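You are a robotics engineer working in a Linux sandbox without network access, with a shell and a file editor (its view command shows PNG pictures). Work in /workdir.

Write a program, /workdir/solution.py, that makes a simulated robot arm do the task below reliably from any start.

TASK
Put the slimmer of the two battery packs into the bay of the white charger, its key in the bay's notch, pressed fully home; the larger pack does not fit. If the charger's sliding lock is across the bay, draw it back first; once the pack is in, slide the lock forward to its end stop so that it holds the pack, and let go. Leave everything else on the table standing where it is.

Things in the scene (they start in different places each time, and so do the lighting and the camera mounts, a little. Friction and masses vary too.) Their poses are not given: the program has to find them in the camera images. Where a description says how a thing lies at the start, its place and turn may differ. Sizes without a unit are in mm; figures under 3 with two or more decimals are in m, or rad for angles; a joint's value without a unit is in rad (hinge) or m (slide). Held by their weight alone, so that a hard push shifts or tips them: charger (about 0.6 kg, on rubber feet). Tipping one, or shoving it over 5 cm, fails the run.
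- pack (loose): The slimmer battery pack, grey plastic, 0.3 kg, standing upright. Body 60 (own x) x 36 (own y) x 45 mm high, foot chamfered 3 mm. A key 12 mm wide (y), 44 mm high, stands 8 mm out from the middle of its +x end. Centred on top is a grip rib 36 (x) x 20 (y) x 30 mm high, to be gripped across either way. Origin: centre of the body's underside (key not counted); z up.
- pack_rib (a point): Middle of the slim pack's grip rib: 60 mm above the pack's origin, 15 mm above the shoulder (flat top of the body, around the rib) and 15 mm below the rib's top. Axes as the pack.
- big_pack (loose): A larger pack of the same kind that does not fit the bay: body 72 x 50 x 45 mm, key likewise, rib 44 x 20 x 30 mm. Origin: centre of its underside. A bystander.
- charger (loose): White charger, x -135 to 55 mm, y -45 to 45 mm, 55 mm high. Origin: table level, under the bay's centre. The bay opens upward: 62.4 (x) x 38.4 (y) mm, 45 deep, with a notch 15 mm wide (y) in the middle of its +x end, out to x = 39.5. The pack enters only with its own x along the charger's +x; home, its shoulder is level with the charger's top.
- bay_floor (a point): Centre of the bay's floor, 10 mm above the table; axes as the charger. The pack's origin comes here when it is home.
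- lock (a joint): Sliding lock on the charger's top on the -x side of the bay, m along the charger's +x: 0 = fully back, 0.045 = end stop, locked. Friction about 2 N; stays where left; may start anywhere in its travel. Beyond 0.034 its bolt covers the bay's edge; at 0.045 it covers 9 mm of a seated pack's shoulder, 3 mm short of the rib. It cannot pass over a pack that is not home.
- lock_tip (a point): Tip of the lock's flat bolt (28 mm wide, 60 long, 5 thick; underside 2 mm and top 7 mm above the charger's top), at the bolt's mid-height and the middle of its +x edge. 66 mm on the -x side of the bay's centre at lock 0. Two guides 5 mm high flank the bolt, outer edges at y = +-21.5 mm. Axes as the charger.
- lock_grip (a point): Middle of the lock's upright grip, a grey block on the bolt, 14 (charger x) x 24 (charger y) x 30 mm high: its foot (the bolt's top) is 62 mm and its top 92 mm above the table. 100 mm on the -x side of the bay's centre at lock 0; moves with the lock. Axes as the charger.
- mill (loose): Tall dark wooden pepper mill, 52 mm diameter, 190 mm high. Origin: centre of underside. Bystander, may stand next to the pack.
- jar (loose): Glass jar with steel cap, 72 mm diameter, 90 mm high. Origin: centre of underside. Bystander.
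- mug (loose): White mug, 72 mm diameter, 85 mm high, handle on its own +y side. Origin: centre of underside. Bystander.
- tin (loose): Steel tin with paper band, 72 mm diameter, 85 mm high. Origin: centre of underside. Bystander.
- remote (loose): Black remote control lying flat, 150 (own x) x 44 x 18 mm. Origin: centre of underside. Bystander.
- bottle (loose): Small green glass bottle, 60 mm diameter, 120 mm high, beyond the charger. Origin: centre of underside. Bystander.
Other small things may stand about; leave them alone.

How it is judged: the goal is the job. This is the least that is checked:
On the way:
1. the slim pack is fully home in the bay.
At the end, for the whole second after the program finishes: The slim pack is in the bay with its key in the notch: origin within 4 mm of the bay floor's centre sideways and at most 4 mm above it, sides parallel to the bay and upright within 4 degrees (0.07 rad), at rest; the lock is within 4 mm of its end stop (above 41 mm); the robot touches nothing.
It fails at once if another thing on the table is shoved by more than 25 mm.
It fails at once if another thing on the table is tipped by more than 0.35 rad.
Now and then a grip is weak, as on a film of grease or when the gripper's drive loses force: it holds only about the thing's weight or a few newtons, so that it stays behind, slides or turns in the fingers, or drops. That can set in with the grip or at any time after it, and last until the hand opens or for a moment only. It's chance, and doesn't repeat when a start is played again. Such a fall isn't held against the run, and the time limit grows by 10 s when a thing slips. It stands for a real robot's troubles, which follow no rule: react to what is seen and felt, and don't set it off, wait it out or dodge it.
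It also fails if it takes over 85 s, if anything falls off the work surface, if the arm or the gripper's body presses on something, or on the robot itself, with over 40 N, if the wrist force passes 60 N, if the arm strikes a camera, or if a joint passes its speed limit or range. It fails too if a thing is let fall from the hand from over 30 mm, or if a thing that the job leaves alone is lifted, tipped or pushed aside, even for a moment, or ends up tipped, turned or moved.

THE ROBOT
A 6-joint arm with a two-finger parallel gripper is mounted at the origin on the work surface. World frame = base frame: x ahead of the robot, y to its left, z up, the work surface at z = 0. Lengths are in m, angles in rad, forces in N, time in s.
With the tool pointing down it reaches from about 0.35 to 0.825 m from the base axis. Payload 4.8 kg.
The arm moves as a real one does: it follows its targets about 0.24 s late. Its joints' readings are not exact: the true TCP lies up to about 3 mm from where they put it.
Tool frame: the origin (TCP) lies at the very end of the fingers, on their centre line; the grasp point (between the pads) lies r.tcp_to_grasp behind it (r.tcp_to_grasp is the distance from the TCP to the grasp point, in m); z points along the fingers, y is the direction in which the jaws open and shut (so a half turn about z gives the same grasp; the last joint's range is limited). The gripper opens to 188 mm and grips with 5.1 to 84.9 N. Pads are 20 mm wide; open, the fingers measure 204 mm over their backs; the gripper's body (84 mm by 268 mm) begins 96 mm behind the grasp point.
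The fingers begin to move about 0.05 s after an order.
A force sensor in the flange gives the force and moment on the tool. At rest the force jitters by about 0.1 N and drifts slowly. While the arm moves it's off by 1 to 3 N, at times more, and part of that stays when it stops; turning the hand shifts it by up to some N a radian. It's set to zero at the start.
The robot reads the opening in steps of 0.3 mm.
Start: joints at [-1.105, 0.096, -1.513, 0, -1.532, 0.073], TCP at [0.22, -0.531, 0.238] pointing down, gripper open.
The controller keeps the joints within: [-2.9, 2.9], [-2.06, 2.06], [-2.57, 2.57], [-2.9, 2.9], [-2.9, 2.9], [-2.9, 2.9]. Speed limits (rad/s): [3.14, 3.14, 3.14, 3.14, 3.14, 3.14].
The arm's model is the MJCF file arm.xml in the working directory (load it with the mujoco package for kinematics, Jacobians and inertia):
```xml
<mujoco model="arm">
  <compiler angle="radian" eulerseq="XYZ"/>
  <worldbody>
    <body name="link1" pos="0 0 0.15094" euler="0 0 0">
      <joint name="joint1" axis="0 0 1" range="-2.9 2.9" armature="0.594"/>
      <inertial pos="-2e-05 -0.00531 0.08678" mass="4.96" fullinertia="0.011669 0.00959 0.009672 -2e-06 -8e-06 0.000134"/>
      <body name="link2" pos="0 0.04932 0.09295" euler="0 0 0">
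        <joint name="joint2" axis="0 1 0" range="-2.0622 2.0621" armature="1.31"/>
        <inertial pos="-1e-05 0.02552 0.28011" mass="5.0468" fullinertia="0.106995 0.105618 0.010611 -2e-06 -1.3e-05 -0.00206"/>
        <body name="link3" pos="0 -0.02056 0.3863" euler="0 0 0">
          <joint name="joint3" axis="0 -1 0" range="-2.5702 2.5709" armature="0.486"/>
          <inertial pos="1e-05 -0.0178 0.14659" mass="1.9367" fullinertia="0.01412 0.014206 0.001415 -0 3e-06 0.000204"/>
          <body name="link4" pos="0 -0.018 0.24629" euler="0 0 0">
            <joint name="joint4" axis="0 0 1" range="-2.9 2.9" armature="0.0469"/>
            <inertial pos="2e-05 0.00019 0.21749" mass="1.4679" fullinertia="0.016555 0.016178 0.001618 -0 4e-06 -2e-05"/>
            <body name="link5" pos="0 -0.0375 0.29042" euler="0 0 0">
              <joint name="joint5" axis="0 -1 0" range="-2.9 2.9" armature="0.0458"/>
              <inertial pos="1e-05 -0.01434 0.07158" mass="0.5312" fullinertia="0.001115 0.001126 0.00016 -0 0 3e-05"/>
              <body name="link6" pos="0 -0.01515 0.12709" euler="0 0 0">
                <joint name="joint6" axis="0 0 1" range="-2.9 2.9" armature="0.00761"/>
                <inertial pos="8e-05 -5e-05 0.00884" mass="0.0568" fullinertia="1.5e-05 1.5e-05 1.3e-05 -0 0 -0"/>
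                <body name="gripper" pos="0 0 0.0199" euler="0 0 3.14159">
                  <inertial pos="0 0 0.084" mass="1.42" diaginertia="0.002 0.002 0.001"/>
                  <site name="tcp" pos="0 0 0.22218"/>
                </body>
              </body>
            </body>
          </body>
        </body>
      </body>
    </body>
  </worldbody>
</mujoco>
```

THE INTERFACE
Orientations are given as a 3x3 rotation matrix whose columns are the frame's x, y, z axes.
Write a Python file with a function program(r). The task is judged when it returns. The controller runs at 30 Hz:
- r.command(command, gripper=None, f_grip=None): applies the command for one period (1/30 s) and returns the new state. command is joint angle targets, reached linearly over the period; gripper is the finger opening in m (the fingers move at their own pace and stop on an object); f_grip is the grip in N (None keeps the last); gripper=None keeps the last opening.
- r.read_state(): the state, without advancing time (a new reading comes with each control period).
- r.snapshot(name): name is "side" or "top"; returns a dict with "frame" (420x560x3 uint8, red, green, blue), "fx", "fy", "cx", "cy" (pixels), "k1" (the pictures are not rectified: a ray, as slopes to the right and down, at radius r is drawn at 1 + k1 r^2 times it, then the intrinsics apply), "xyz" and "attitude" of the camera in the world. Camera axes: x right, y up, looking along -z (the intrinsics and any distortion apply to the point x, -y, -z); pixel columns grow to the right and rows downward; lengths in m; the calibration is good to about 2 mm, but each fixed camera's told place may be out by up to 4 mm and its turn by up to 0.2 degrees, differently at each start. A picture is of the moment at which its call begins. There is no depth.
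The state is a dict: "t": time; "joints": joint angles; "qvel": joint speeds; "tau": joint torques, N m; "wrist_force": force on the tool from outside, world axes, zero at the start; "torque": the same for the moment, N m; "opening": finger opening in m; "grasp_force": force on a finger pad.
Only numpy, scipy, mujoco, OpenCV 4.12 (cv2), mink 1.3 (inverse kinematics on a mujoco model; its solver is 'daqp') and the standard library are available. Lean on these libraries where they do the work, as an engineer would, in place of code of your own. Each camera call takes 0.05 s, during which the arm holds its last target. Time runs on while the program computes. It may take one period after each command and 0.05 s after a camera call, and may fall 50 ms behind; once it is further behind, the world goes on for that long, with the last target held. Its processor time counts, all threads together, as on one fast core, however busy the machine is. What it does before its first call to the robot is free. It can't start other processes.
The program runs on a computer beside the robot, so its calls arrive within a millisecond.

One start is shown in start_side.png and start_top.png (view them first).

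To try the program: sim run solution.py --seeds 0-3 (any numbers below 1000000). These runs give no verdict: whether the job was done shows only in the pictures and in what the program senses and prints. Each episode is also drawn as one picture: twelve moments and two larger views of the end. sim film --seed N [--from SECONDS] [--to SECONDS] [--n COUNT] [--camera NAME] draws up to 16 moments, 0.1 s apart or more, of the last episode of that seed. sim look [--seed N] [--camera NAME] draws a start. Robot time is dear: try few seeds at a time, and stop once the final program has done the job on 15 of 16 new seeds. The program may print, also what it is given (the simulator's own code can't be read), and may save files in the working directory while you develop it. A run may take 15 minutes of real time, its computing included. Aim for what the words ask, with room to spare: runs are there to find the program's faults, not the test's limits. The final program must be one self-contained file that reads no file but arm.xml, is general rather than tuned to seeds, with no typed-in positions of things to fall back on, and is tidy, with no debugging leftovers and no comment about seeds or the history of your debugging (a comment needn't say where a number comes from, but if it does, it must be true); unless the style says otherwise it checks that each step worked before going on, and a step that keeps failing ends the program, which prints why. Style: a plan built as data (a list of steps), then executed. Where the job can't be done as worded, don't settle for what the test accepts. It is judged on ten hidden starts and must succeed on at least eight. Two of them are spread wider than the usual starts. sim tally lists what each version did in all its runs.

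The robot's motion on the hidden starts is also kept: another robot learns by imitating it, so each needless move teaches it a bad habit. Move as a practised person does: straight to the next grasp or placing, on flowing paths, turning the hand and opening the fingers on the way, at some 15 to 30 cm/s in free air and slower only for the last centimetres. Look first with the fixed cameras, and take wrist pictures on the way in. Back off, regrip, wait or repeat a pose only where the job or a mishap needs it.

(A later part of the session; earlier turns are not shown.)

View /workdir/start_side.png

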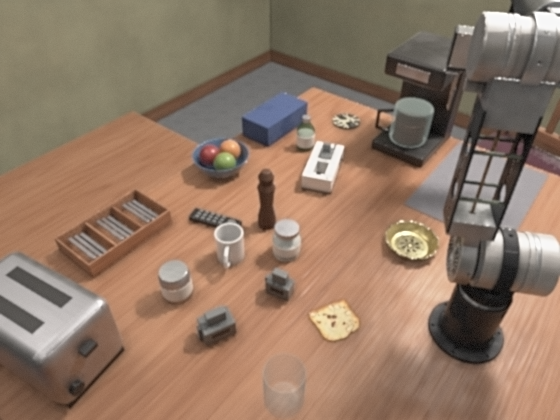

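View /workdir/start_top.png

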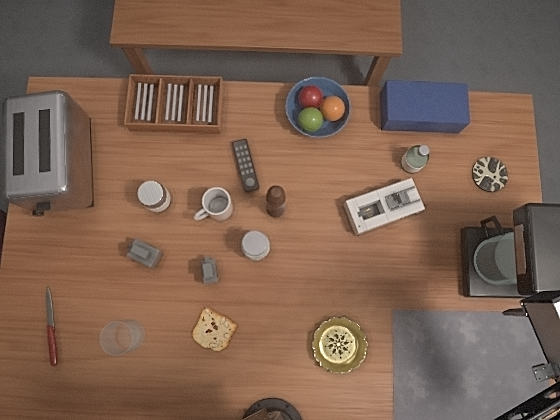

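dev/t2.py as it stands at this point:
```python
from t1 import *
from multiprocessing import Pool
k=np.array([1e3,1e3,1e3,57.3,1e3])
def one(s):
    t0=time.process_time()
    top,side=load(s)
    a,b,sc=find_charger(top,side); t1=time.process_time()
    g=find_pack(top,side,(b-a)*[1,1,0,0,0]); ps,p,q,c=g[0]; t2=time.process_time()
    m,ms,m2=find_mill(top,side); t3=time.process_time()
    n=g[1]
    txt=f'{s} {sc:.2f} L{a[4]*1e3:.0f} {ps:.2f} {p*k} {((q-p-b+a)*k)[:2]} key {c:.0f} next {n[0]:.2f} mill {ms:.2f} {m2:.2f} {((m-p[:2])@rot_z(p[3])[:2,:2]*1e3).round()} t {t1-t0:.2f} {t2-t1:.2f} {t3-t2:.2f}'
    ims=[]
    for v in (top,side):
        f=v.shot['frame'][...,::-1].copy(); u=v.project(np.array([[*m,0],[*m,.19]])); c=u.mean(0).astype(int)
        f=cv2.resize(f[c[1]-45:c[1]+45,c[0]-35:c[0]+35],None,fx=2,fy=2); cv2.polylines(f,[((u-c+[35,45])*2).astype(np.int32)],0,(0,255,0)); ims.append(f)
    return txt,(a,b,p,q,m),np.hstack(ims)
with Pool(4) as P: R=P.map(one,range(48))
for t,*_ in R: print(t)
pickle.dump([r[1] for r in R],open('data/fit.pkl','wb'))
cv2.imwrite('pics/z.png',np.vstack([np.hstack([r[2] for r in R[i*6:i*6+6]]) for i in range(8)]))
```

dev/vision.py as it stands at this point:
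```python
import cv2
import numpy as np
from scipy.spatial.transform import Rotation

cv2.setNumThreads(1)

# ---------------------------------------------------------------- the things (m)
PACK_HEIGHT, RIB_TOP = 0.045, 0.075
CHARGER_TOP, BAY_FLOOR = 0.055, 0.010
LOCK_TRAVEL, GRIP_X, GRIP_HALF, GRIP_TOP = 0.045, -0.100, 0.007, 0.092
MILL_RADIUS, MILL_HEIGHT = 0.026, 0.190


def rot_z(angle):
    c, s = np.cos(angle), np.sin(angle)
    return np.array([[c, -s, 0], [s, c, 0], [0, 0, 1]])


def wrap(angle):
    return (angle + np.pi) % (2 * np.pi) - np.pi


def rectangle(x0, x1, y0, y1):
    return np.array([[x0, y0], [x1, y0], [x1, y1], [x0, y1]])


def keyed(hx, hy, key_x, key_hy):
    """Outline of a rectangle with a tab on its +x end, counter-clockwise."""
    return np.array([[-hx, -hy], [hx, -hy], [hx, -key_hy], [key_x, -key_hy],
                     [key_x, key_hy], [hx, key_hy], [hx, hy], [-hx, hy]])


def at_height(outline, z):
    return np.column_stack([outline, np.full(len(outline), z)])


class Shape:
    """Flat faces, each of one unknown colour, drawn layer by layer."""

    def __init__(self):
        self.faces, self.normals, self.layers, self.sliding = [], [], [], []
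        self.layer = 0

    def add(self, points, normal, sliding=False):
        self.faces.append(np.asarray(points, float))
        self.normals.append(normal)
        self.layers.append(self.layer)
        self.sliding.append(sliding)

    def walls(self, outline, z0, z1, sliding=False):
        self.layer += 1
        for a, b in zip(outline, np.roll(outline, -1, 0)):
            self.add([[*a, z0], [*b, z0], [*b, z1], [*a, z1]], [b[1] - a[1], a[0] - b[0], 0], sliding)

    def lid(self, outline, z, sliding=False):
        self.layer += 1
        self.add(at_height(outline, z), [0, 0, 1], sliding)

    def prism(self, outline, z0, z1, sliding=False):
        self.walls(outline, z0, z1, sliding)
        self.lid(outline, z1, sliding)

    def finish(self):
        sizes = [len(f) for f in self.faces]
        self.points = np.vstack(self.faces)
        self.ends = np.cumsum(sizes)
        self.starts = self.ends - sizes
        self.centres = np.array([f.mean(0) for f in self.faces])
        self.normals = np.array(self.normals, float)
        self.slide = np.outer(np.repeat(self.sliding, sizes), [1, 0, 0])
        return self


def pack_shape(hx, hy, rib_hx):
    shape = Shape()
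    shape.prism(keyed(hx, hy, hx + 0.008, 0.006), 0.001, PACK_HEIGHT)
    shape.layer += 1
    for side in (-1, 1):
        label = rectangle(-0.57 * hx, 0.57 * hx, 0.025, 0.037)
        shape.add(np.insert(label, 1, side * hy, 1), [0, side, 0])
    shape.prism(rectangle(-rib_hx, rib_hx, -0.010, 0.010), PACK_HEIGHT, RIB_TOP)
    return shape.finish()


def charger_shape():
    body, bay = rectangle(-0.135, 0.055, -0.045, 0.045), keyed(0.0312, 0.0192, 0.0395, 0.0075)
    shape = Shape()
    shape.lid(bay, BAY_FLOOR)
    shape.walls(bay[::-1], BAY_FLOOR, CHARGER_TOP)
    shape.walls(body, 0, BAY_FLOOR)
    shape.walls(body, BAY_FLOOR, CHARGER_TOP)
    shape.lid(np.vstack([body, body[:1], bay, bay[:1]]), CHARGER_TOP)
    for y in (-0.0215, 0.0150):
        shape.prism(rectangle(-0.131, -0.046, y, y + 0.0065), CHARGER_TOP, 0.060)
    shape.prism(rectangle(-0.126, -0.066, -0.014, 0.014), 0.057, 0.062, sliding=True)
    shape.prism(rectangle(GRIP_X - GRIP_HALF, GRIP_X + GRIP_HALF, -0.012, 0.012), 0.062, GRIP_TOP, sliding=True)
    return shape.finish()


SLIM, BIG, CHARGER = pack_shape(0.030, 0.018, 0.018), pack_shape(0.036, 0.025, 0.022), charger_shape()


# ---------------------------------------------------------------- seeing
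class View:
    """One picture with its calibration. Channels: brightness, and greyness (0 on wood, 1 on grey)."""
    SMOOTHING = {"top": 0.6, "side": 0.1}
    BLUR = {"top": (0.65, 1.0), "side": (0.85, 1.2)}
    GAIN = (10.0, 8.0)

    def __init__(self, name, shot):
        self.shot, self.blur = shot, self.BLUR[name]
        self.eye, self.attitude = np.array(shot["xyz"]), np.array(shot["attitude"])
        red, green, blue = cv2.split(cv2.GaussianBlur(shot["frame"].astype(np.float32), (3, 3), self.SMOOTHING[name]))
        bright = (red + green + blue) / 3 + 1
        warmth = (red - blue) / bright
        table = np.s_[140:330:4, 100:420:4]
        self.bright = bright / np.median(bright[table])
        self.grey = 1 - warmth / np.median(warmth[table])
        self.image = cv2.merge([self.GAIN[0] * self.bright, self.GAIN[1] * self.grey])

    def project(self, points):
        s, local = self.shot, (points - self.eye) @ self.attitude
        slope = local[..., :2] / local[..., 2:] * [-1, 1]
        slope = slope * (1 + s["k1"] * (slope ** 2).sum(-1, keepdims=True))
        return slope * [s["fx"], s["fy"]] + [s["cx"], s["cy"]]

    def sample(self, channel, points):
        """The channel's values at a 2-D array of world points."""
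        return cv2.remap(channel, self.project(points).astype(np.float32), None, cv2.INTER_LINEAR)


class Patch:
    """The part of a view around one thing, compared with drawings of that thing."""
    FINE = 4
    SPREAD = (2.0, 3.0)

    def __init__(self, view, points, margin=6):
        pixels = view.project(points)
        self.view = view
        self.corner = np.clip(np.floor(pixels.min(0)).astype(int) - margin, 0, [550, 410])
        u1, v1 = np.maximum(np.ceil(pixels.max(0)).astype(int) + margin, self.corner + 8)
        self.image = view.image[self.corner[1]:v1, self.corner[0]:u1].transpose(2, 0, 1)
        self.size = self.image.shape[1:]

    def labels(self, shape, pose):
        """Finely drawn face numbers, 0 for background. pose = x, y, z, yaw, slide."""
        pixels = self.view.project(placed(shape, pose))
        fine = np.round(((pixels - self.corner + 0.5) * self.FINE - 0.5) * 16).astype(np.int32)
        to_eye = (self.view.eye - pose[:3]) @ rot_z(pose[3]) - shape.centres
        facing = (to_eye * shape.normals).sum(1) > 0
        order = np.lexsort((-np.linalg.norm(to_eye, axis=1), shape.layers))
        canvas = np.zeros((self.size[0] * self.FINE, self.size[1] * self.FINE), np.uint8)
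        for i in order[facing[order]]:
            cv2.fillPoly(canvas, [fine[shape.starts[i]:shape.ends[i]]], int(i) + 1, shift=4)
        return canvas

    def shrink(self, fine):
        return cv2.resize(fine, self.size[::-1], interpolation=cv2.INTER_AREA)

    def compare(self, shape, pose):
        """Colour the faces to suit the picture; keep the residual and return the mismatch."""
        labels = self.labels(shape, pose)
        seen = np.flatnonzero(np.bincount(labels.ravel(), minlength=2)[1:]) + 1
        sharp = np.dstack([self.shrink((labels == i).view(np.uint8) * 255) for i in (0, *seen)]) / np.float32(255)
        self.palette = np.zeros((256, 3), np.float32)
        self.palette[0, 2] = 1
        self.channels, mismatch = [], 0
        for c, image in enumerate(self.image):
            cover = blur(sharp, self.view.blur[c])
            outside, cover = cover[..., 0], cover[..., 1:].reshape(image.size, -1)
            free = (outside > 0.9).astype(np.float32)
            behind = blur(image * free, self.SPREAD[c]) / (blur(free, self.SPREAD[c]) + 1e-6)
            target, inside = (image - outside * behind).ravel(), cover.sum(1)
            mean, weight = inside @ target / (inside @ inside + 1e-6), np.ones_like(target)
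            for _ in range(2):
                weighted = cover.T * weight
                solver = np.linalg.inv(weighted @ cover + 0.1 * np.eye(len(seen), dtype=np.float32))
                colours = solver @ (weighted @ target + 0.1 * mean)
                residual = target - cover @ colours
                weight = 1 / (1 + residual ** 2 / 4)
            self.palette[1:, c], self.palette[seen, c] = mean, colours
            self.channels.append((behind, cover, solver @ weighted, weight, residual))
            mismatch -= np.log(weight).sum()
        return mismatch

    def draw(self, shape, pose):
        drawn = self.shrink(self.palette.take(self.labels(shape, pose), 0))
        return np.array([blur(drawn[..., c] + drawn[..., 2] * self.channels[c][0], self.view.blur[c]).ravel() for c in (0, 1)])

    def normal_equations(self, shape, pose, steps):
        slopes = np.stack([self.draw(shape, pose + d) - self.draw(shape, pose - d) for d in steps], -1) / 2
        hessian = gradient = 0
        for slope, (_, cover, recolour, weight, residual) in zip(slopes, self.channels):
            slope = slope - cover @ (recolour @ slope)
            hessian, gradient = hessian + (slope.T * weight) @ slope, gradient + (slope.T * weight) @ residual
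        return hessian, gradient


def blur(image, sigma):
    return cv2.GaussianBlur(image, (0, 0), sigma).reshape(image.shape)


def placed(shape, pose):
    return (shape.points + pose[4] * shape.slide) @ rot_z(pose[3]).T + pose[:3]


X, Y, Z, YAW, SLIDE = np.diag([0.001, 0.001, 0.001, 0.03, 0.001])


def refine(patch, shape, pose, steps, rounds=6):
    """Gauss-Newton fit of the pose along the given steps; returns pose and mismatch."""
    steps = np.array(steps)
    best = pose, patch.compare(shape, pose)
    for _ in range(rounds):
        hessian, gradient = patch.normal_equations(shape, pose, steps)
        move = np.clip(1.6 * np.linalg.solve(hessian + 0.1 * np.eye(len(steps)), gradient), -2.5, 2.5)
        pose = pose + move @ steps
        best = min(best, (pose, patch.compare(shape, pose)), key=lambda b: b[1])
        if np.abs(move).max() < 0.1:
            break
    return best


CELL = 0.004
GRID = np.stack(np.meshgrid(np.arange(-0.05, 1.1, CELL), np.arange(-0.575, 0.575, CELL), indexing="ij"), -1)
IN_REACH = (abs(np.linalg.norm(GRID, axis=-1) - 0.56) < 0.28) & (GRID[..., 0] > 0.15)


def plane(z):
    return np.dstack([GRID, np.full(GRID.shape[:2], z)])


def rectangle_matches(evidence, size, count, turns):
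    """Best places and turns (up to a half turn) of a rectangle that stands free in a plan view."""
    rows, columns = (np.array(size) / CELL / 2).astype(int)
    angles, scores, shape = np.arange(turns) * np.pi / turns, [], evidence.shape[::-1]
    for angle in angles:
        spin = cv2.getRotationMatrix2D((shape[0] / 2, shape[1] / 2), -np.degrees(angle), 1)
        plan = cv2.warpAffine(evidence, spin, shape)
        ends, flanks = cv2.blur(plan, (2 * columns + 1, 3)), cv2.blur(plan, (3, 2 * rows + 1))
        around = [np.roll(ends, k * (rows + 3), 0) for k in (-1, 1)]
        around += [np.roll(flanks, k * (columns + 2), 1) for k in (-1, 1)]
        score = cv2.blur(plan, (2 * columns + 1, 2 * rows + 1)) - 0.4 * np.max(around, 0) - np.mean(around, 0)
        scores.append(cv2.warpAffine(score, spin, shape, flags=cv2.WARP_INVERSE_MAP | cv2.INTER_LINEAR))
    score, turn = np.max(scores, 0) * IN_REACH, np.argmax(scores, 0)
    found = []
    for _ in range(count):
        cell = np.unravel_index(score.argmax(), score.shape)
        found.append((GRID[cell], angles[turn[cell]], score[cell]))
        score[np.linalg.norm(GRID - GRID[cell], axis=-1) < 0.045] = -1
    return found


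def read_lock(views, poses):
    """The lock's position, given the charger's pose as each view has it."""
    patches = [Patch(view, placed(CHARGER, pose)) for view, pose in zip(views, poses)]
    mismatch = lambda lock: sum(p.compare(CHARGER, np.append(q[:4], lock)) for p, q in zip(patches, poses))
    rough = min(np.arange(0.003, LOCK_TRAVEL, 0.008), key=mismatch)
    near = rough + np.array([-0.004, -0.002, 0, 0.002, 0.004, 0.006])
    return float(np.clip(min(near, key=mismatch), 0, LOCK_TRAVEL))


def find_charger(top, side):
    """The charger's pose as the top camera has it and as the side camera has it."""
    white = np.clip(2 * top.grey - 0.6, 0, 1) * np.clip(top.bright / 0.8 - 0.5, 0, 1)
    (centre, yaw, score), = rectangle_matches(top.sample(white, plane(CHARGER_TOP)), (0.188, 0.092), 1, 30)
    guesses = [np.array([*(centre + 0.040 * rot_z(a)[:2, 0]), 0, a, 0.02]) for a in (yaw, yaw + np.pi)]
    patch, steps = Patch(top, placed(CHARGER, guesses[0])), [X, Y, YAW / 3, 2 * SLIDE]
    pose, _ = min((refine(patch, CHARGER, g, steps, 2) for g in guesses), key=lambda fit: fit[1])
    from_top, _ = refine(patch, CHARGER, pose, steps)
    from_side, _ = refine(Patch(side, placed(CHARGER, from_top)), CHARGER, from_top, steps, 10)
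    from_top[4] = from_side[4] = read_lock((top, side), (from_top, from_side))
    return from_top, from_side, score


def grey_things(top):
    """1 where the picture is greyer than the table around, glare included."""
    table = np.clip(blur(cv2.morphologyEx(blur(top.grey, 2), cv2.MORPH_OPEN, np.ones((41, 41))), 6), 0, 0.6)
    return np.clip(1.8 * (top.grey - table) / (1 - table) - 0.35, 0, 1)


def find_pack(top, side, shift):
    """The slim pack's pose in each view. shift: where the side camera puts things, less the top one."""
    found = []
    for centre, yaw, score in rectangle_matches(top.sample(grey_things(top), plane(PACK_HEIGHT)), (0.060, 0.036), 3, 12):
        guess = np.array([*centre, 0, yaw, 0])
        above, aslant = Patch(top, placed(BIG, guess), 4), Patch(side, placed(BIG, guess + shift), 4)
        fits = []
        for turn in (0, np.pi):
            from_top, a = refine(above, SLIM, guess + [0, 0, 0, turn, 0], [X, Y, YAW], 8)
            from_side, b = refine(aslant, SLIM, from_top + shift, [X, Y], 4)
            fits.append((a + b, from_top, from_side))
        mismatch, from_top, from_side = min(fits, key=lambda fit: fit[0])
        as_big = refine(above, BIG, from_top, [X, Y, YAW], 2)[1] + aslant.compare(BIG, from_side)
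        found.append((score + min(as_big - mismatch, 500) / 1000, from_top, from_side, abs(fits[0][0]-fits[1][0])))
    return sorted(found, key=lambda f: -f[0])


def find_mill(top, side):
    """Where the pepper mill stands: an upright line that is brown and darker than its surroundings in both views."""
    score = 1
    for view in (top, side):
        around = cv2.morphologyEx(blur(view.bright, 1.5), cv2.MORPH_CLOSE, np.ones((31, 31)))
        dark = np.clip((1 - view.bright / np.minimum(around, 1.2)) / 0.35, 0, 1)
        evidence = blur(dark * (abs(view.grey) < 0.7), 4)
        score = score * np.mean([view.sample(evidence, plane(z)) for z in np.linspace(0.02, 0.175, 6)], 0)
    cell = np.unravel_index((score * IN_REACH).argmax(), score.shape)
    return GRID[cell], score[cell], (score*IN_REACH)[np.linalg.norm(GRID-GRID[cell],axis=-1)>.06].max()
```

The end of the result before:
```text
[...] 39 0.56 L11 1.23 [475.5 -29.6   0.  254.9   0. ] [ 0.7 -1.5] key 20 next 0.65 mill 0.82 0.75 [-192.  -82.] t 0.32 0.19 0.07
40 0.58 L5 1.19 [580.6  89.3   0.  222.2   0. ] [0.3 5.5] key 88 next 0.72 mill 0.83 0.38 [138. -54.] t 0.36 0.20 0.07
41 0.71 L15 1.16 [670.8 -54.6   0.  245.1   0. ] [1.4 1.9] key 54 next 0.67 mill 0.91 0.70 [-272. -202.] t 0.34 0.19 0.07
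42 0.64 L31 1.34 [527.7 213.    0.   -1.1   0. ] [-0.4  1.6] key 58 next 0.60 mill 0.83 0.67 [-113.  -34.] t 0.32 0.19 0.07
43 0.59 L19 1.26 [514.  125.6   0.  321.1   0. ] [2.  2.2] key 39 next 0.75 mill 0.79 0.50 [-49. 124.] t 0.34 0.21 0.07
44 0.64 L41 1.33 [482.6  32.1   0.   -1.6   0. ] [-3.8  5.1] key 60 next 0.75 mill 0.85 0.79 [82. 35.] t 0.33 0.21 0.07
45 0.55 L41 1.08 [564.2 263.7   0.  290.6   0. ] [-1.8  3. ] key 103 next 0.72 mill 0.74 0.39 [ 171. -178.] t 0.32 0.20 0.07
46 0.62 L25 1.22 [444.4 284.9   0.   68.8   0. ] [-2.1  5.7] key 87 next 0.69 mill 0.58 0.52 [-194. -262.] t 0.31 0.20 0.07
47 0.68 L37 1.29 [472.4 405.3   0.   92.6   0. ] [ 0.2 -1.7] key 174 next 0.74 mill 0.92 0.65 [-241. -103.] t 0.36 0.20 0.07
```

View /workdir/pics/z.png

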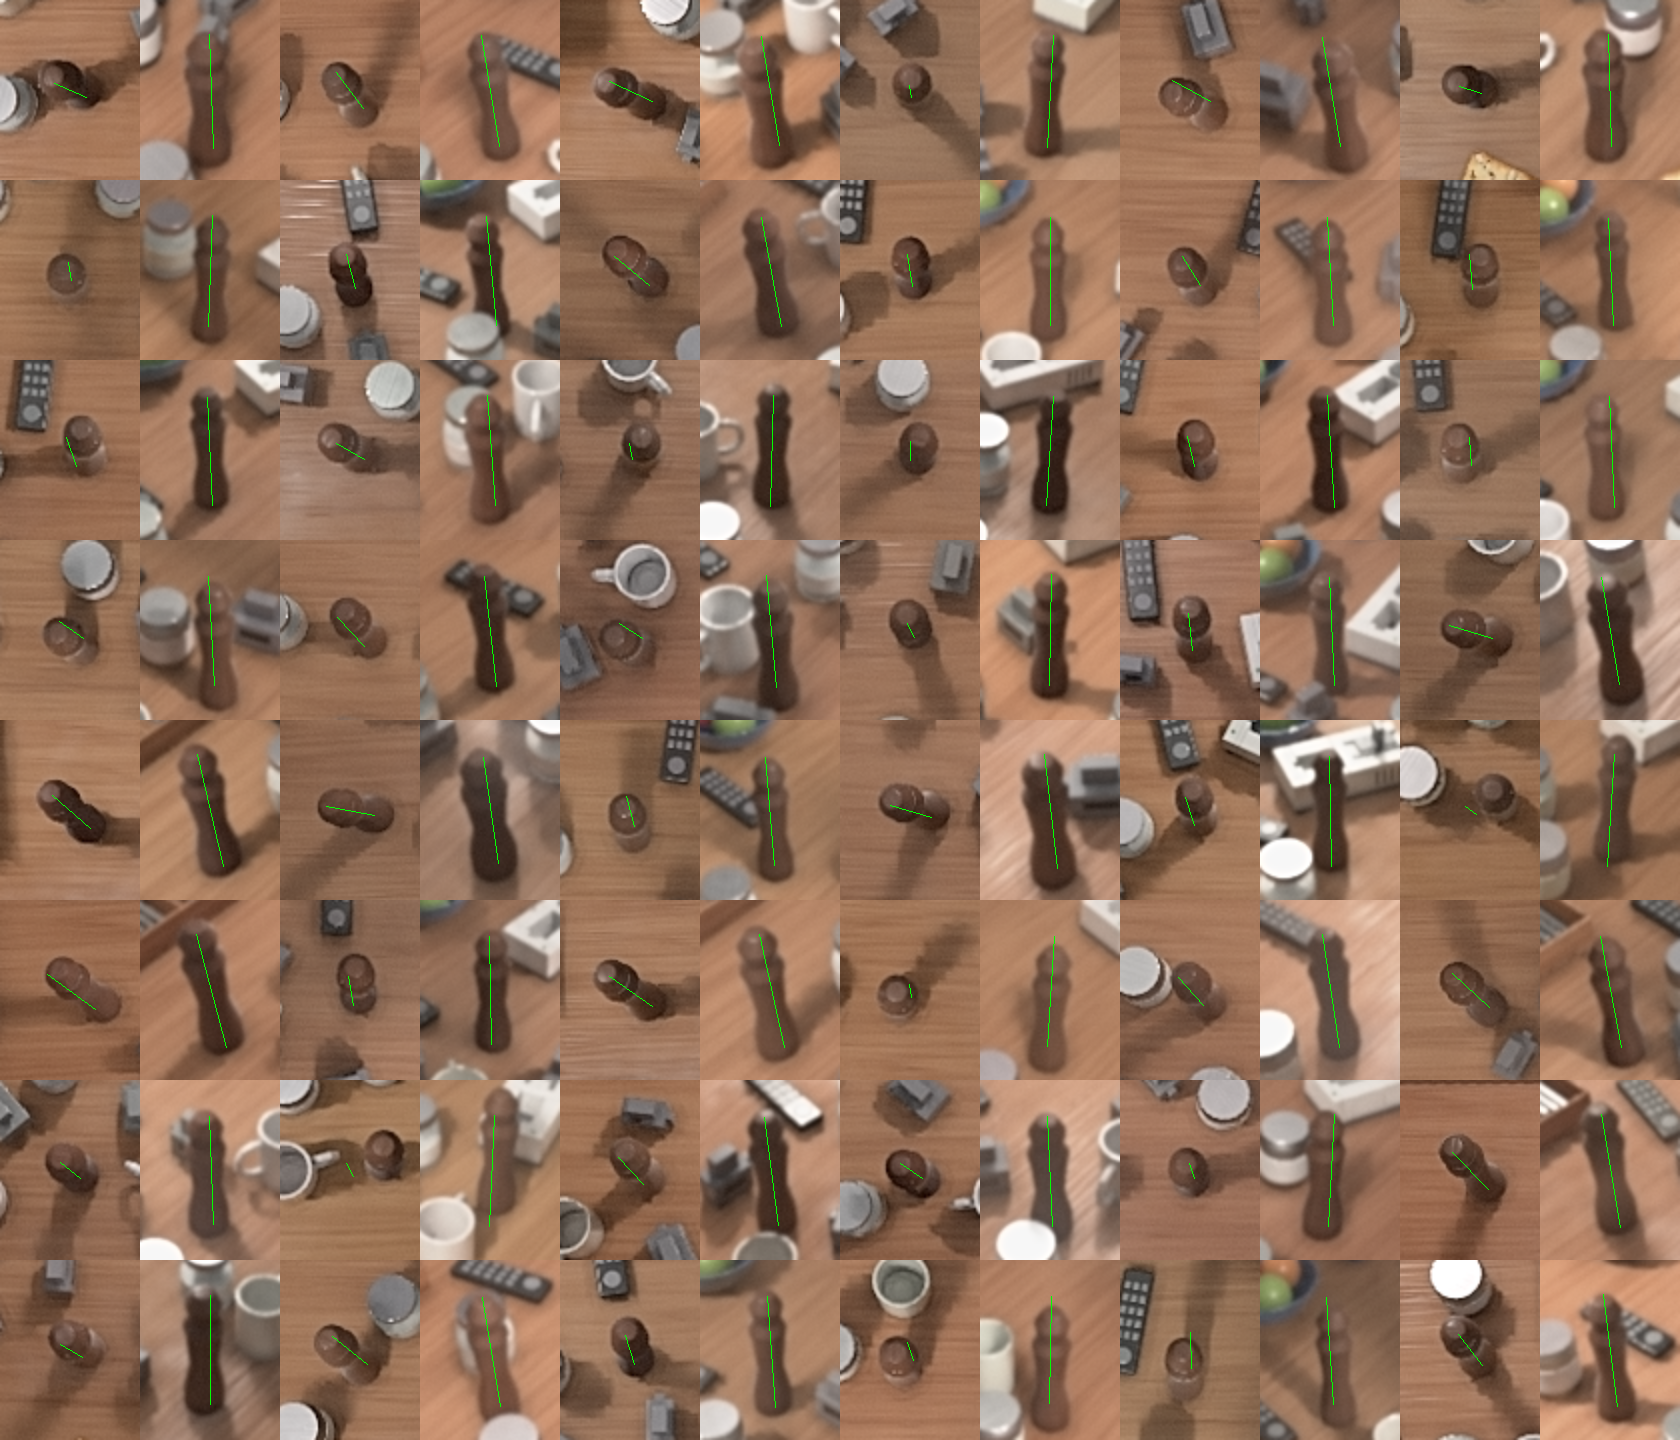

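```bash
cd /workdir; python - <<'E'
s=open('dev/vision.py').read()
s=s.replace('''        self.image = cv2.merge''','''        hue = np.median(((red - green) / (red - blue + 1e-3))[table])
        self.redder = (red - green - hue * (red - blue)) / bright
        self.image = cv2.merge''')
s=s.replace("evidence = blur(dark * (abs(view.grey) < 0.7), 4)","evidence = blur(dark * (abs(view.grey) < 0.7) * np.clip(0.3 + blur(view.redder, 1.5) / 0.04, 0, 1), 4)")
open('dev/vision.py','w').write(s)
E
OMP_NUM_THREADS=1 python dev/t2.py | sed 's/ .*mill//' | cut -d t -f1 | paste - - -
```

View /workdir/pics/z.png

```text
0 0.82 0.14 [-123.  -59.] 	1 0.47 0.09 [-127. -234.] 	2 0.85 0.17 [-26. -84.] 
3 0.69 0.21 [ -45. -103.] 	4 0.63 0.18 [232. -45.] 	5 0.83 0.17 [  -4. -272.] 
6 0.63 0.21 [-391.  -43.] 	7 0.64 0.19 [-139. -233.] 	8 0.67 0.11 [-51. 214.] 
9 0.78 0.21 [201. 170.] 	10 0.66 0.19 [-128.   36.] 	11 0.58 0.13 [374. 101.] 
12 0.48 0.17 [-248.  -53.] 	13 0.85 0.11 [212.  26.] 	14 0.33 0.12 [149. 317.] 
15 0.63 0.15 [-275.   31.] 	16 0.81 0.15 [ -73. -108.] 	17 0.46 0.08 [-280.  -12.] 
18 0.73 0.12 [-170.  160.] 	19 0.82 0.14 [136. 173.] 	20 0.27 0.13 [127. 137.] 
21 0.83 0.33 [-69. 111.] 	22 0.44 0.31 [-77. -42.] 	23 0.63 0.16 [ 98. 391.] 
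24 0.90 0.17 [-119. -330.] 	25 0.83 0.32 [-151.  275.] 	26 0.64 0.16 [-242.  -70.] 
27 0.67 0.21 [-163. -254.] 	28 0.73 0.20 [161.  64.] 	29 0.71 0.40 [ 203. -114.] 
30 0.77 0.24 [-125.    6.] 	31 0.73 0.07 [ -42. -111.] 	32 0.71 0.16 [  17. -137.] 
33 0.62 0.18 [172. -90.] 	34 0.62 0.25 [ -85. -277.] 	35 0.77 0.08 [41. 73.] 
36 0.87 0.28 [ 87. -87.] 	37 0.79 0.18 [-200. -171.] 	38 0.65 0.25 [ 13. -87.] 
39 0.63 0.23 [-192.  -82.] 	40 0.42 0.09 [138. -54.] 	41 0.30 0.29 [-366.  -65.] 
42 0.71 0.32 [-109.  -34.] 	43 0.65 0.17 [-55. 125.] 	44 0.81 0.33 [86. 35.] 
45 0.65 0.14 [ 162. -178.] 	46 0.50 0.17 [-190. -251.] 	47 0.45 0.21 [-237. -107.]
```

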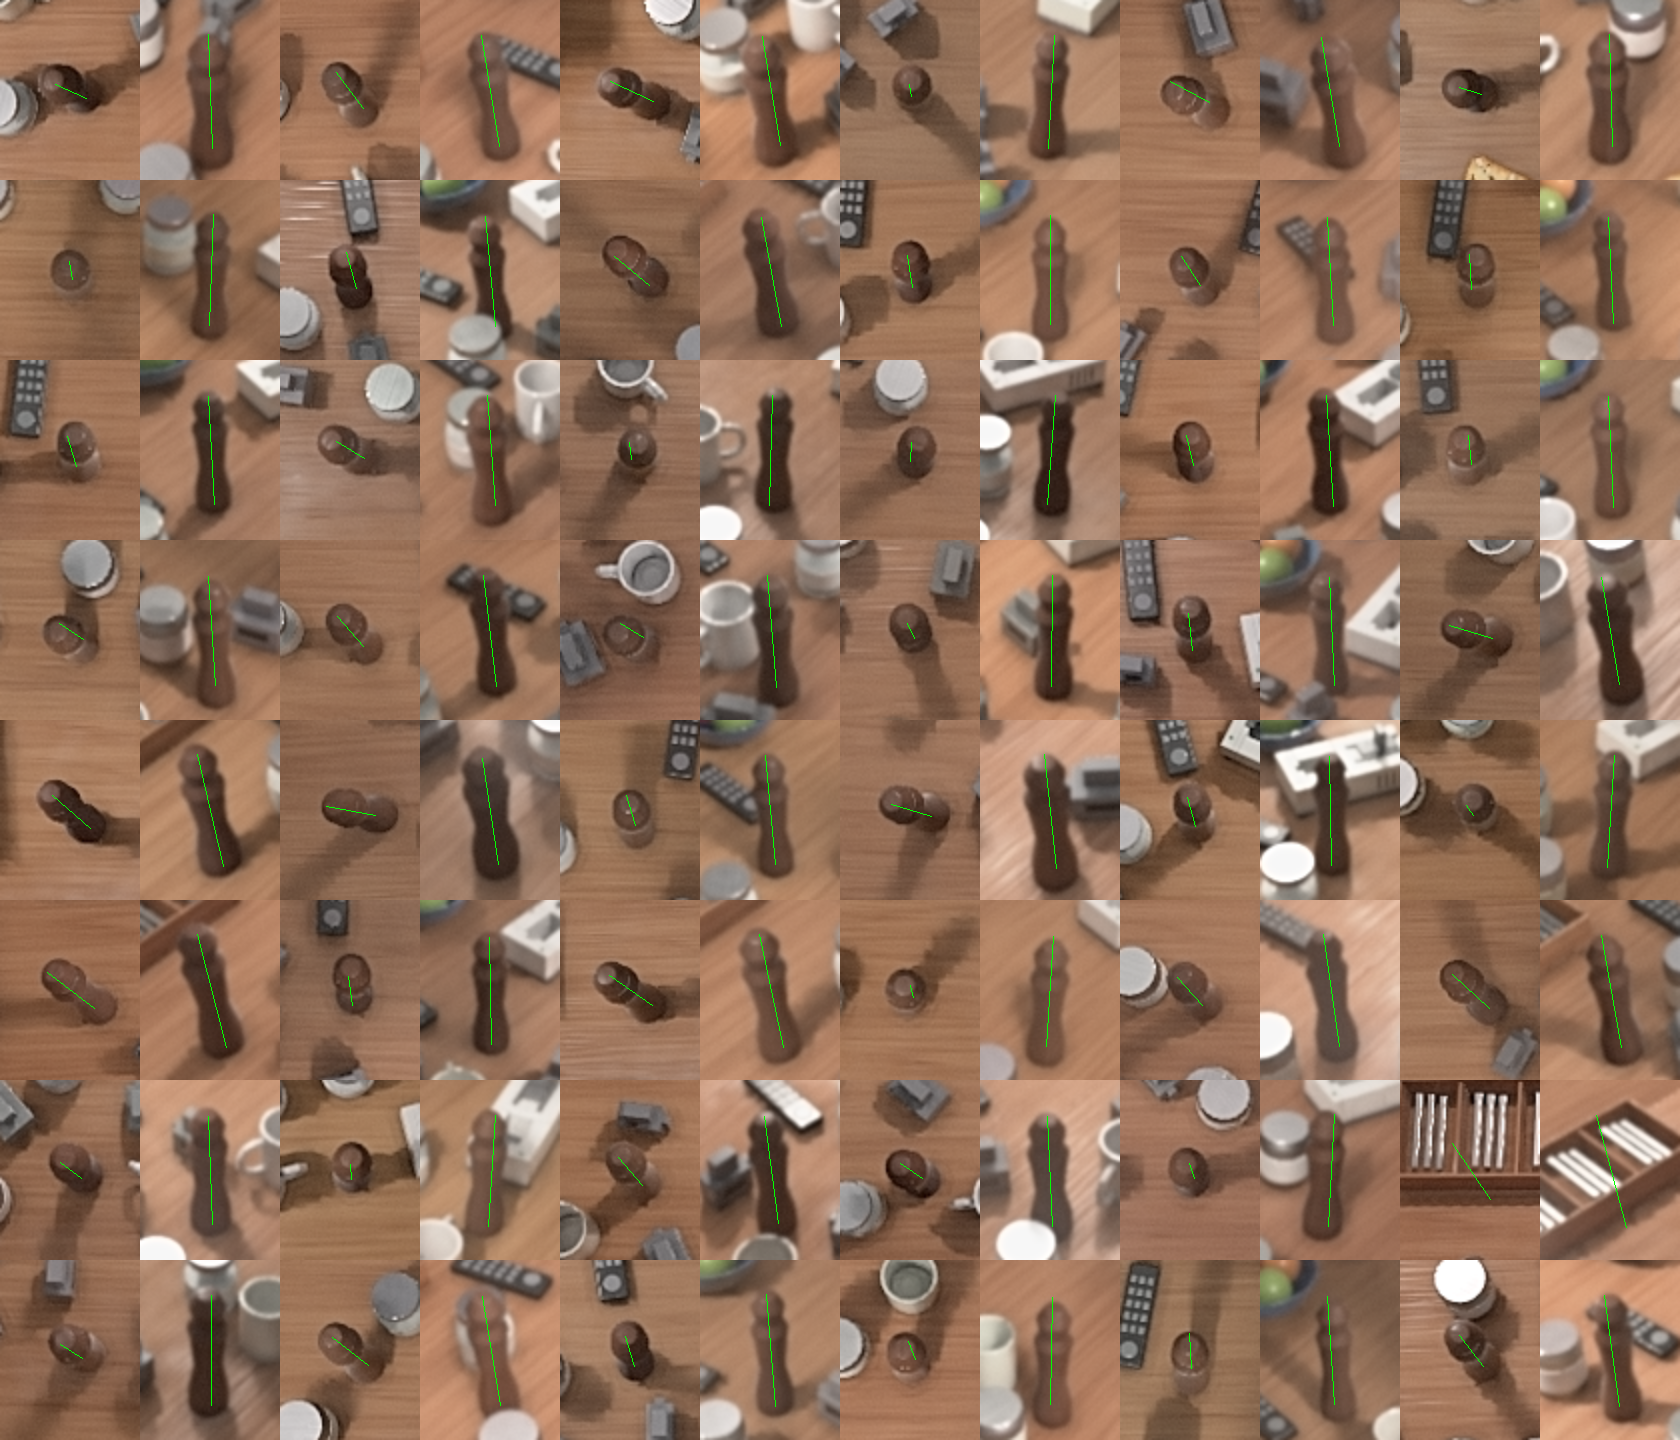

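```bash
cd /workdir; sed -i 's|np.clip(0.3 + blur(view.redder, 1.5) / 0.04, 0, 1)|np.clip(0.3 + blur(view.redder, 1.5) / 0.04, 0.45, 1)|' dev/vision.py; OMP_NUM_THREADS=1 python dev/t2.py | sed 's/ .*mill//' | cut -d t -f1 | paste - - - -
cat > dev/probe.py <<'E'
import pickle, numpy as np, mujoco, mink
m=mujoco.MjModel.from_xml_path('arm.xml'); cfg=mink.Configuration(m)
task=mink.FrameTask('tcp','site',1,0.3)
def fk(q):
    cfg.update(q); T=cfg.get_transform_frame_to_world('tcp','site'); return T.translation(),T.rotation().as_matrix()
def ik(q,p,R):
    cfg.update(q); task.set_target(mink.SE3.from_rotation_and_translation(mink.SO3.from_matrix(R),p))
    for _ in range(3): cfg.integrate_inplace(mink.solve_ik(cfg,[task],1,'daqp',1e-8),1)
    return cfg.q
def down(a):
    c,s=np.cos(a),np.sin(a); return np.array([[c,s,0],[s,-c,0],[0,0,-1]])
def program(r):
    s=r.read_state(); q=s['joints']; p,R=fk(q); a=np.arctan2(R[1,0],R[0,0]); print(p,R,a)
    log=[];shots=[]
    def go(p1,a1,T,g,hold):
        nonlocal p,a,q
        n=int(T*30)
        for i in range(n+int(hold*30)):
            u=min(1,(i+1)/n); u=u**3*(10-15*u+6*u*u)
            q=ik(q,p+u*(p1-p),down(a+u*(a1-a))); s=r.command(q,g,40); log.append((s,q,p+u*(p1-p),fk(s['joints'])[0]))
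        p,a=p1,a1
        shots.append((r.snapshot('side'),r.snapshot('top'),s))
    go(np.array([.42,.12,.25]),a+1.0,2.6,.06,.6)
    go(np.array([.42,.12,.22]),a+1.57,1.5,0,1.)
    pickle.dump((log,shots),open('data/probe.pkl','wb'))
E
sim run dev/probe.py --seeds 6
python - <<'E'
import pickle,numpy as np,cv2
np.set_printoptions(precision=2,suppress=True,linewidth=200)
log,shots=pickle.load(open('data/probe.pkl','rb'))
for s,q,p,pm in log[::4]: print(round(s['t'],2),p*1e3,(pm-p)*1e3,s['wrist_force'],s['torque'],round(s['opening'],4),round(s['grasp_force'],1))
Q=np.array([l[1] for l in log]);M=np.array([l[0]['joints'] for l in log]); print(Q[0],Q[-1],(M[-1]-Q[-1])*1e3)
cv2.imwrite('pics/z.png',cv2.resize(np.vstack([np.hstack([a['frame'],b['frame']]) for a,b,_ in shots])[...,::-1],None,fx=1.7,fy=1.7,interpolation=cv2.INTER_CUBIC))
E
```

View /workdir/pics/z.png

```text
0 0.82 0.16 [-123.  -59.] 	1 0.47 0.11 [-127. -234.] 	2 0.85 0.17 [-26. -84.] 	3 0.69 0.21 [ -45. -103.] 
4 0.63 0.19 [232. -45.] 	5 0.83 0.17 [  -4. -272.] 	6 0.63 0.21 [-391.  -43.] 	7 0.64 0.19 [-139. -233.] 
8 0.67 0.13 [-51. 214.] 	9 0.79 0.33 [201. 170.] 	10 0.66 0.20 [-128.   36.] 	11 0.58 0.13 [374. 101.] 
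12 0.48 0.19 [-248.  -53.] 	13 0.85 0.11 [212.  26.] 	14 0.34 0.16 [149. 317.] 	15 0.63 0.16 [-275.   31.] 
16 0.81 0.18 [ -73. -108.] 	17 0.46 0.11 [-280.  -12.] 	18 0.73 0.12 [-170.  160.] 	19 0.82 0.16 [136. 173.] 
20 0.27 0.14 [127. 137.] 	21 0.83 0.34 [-69. 111.] 	22 0.44 0.31 [-77. -42.] 	23 0.63 0.16 [ 98. 391.] 
24 0.90 0.17 [-119. -330.] 	25 0.83 0.32 [-151.  275.] 	26 0.65 0.18 [-242.  -70.] 	27 0.67 0.21 [-163. -254.] 
28 0.74 0.27 [161.  64.] 	29 0.71 0.40 [ 203. -114.] 	30 0.78 0.24 [-125.    6.] 	31 0.74 0.10 [ -42. -111.] 
32 0.71 0.16 [  17. -137.] 	33 0.62 0.19 [172. -90.] 	34 0.62 0.25 [ -85. -277.] 	35 0.77 0.10 [41. 73.] 
36 0.87 0.28 [ 87. -87.] 	37 0.79 0.32 [-200. -171.] 	38 0.65 0.27 [ 13. -87.] 	39 0.63 0.26 [-192.  -82.] 
40 0.42 0.11 [138. -54.] 	41 0.30 0.29 [-366.  -65.] 	42 0.71 0.32 [-109.  -34.] 	43 0.66 0.21 [-55. 125.] 
44 0.81 0.35 [86. 35.] 	45 0.65 0.16 [ 162. -178.] 	46 0.50 0.18 [-190. -251.] 	47 0.46 0.23 [-237. -107.] 
seed 6: ran (7.2 s)
  peaks (forces smoothed over 0.04 s; joint_speed as a share of its limit): {'wrist_N': 2.59, 'joint_speed': 0.59}
  printed:
    [ 0.22226109 -0.53169266  0.23531799] [[ 0.380228   -0.92488397  0.00403907]
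     [-0.92489185 -0.38021778  0.00308337]
     [-0.00131603 -0.00490809 -0.99998709]] -1.1807531699680989
seed 6 drawn, picture: /workdir/pics/film_49_6.png
1 run
0.03 [ 222.27 -531.68  235.32] [ 0.   -0.03  0.01] [-0.08 -0.03  0.11] [ 0. -0.  0.] 0.1882 0.0
0.17 [ 222.73 -530.14  235.35] [-0.48 -1.58 -0.02] [-0.15  0.06  0.14] [-0.    0.01  0.01] 0.1696 0.0
0.3 [ 224.8  -523.33  235.51] [-2.39 -8.58 -0.04] [-0.49 -0.46  0.2 ] [-0.01  0.01  0.  ] 0.1382 0.0
0.43 [ 229.28 -508.56  235.84] [ -6.28 -20.16  -0.28] [ 0.07 -0.29  0.4 ] [-0.04 -0.03 -0.01] 0.1058 0.0
0.57 [ 236.62 -484.36  236.38] [-10.76 -33.63  -0.63] [-0.08 -1.11  0.23] [-0.05  0.03  0.02] 0.0735 0.0
0.7 [ 246.94 -450.34  237.15] [-14.67 -48.68  -0.73] [-0.4  -0.98  0.55] [-0.06  0.04  0.02] 0.0607 0.0
0.83 [ 260.08 -407.05  238.13] [-18.51 -64.96  -0.64] [-0.37 -0.9   1.13] [-0.05  0.05  0.01] 0.0601 0.0
0.97 [ 275.64 -355.77  239.28] [-21.6  -80.28  -0.39] [-2.22  0.84 -0.51] [-0.06  0.06  0.01] 0.0601 0.0
1.1 [ 293.06 -298.37  240.57] [-24.24 -92.29  -0.13] [-1.75 -0.99 -0.62] [-0.04  0.08 -0.  ] 0.0601 0.0
1.23 [ 311.64 -237.12  241.95] [ -25.74 -100.89    0.04] [ 2.43 -0.81 -0.04] [-0.03  0.07  0.01] 0.0601 0.0
1.37 [ 330.62 -174.57  243.36] [ -26.12 -105.55    0.03] [-0.84 -1.76 -1.1 ] [-0.01  0.08 -0.01] 0.0601 0.0
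1.5 [ 349.2  -113.32  244.74] [ -25.48 -106.1    -0.16] [-5.61 -2.05  0.16] [ 0.01  0.1  -0.02] 0.0601 0.0
1.63 [366.62 -55.92 246.04] [ -24.05 -102.54   -0.38] [-4.8  -0.11 -0.72] [ 0.01  0.07 -0.01] 0.0601 0.0
1.77 [382.18  -4.64 247.19] [-21.68 -94.    -0.5 ] [-2.91  0.52  1.09] [ 0.01  0.04 -0.03] 0.0601 0.0
1.9 [395.32  38.65 248.17] [-22.29 -81.26  -1.88] [-4.96  0.62 -0.68] [ 0.06  0.12 -0.06] 0.0601 0.0
2.03 [405.64  72.67 248.93] [-20.08 -66.97  -1.49] [-3.97  0.19 -0.63] [ 0.08  0.12 -0.06] 0.0601 0.0
2.17 [412.98  96.87 249.48] [-16.16 -50.92  -1.03] [-3.27 -0.09 -0.93] [ 0.03  0.11 -0.06] 0.0601 0.0
2.3 [417.46 111.64 249.81] [-12.36 -34.39  -0.69] [-4.24  1.55  0.46] [ 0.07  0.1  -0.07] 0.0601 0.0
2.43 [419.53 118.44 249.96] [ -8.68 -19.28  -0.37] [-4.71 -0.25 -0.65] [ 0.06  0.14 -0.07] 0.0601 0.0
2.57 [420.   119.99 250.  ] [-4.63 -8.21 -0.07] [-3.6  -0.39  0.75] [ 0.03  0.11 -0.07] 0.0601 0.0
2.7 [420. 120. 250.] [-2.   -2.71 -0.04] [-4.54  0.21  0.34] [ 0.01  0.14 -0.1 ] 0.0601 0.0
2.83 [420. 120. 250.] [-0.82 -0.92 -0.06] [-4.52 -1.26  0.25] [-0.01  0.12 -0.07] 0.0601 0.0
2.97 [420. 120. 250.] [-0.31 -0.38 -0.05] [-4.51 -1.11 -0.08] [-0.02  0.13 -0.07] 0.0601 0.0
3.1 [420. 120. 250.] [-0.13 -0.19 -0.05] [-4.38 -0.7   0.07] [-0.02  0.12 -0.08] 0.0601 0.0
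3.33 [420. 120. 250.] [-0.05 -0.01 -0.03] [-4.24 -1.13  0.17] [-0.03  0.12 -0.07] 0.0601 0.0
3.47 [420.   120.   249.65] [ 0.02 -0.12  0.34] [-4.18 -1.11  0.07] [-0.02  0.11 -0.07] 0.0415 0.0
3.6 [420.   120.   248.26] [ 0.17 -0.1   1.73] [-4.5  -1.05  0.17] [-0.02  0.14 -0.07] 0.0101 0.0
3.73 [420.   120.   245.54] [0.71 0.11 4.46] [-4.9  -1.07 -0.03] [-0.02  0.17 -0.11] 0.0006 0.0
3.87 [420.   120.   241.61] [1.93 0.59 8.39] [-5.43 -0.85 -1.04] [-0.    0.16 -0.14] 0.0006 0.0
4.0 [420.   120.   236.87] [ 2.35  0.76 10.73] [-6.07 -1.21  0.72] [-0.05  0.2  -0.16] 0.0006 0.0
4.13 [420.  120.  231.9] [ 2.41  0.77 11.74] [-6.11 -2.15 -0.2 ] [-0.07  0.18 -0.18] 0.0006 0.0
4.27 [420.   120.   227.32] [ 2.43  0.8  11.81] [-5.85 -2.45  2.12] [-0.11  0.21 -0.24] 0.0006 0.0
4.4 [420.   120.   223.66] [ 2.44  0.79 10.78] [-5.3  -2.55 -0.19] [-0.13  0.18 -0.24] 0.0006 0.0
4.53 [420.   120.   221.27] [2.42 0.79 8.89] [-7.73 -5.27  0.44] [-0.15  0.19 -0.27] 0.0006 0.0
4.67 [420.   120.   220.18] [2.42 0.78 6.79] [-6.16 -6.77  1.58] [-0.17  0.17 -0.28] 0.0006 0.0
4.8 [420. 120. 220.] [2.42 0.8  4.98] [-5.29 -6.28  0.69] [-0.17  0.19 -0.31] 0.0006 0.0
4.93 [420. 120. 220.] [2.43 0.77 4.02] [-5.29 -6.43  0.99] [-0.18  0.15 -0.3 ] 0.0006 0.0
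5.07 [420. 120. 220.] [1.46 0.41 2.28] [-5.63 -6.73  0.51] [-0.18  0.16 -0.31] 0.0006 0.0
5.2 [420. 120. 220.] [0.75 0.12 1.12] [-5.82 -6.8   0.08] [-0.19  0.17 -0.31] 0.0006 0.0
5.33 [420. 120. 220.] [ 0.37 -0.02  0.52] [-6.09 -6.49  0.24] [-0.19  0.16 -0.31] 0.0006 0.0
5.47 [420. 120. 220.] [ 0.21 -0.08  0.26] [-5.6  -6.43  0.69] [-0.18  0.17 -0.32] 0.0006 0.0
5.6 [420. 120. 220.] [ 0.12 -0.12  0.13] [-6.03 -6.66  0.57] [-0.19  0.16 -0.31] 0.0006 0.0
5.73 [420. 120. 220.] [ 0.08 -0.13  0.08] [-5.82 -6.64  0.69] [-0.18  0.16 -0.3 ] 0.0006 0.0
[-1.1   0.1  -1.52 -0.   -1.53  0.08] [ 0.37 -0.27 -1.89 -0.   -1.52 -1.01] [-0.09 -0.04  0.06 -0.29  0.01 -0.4 ]
```

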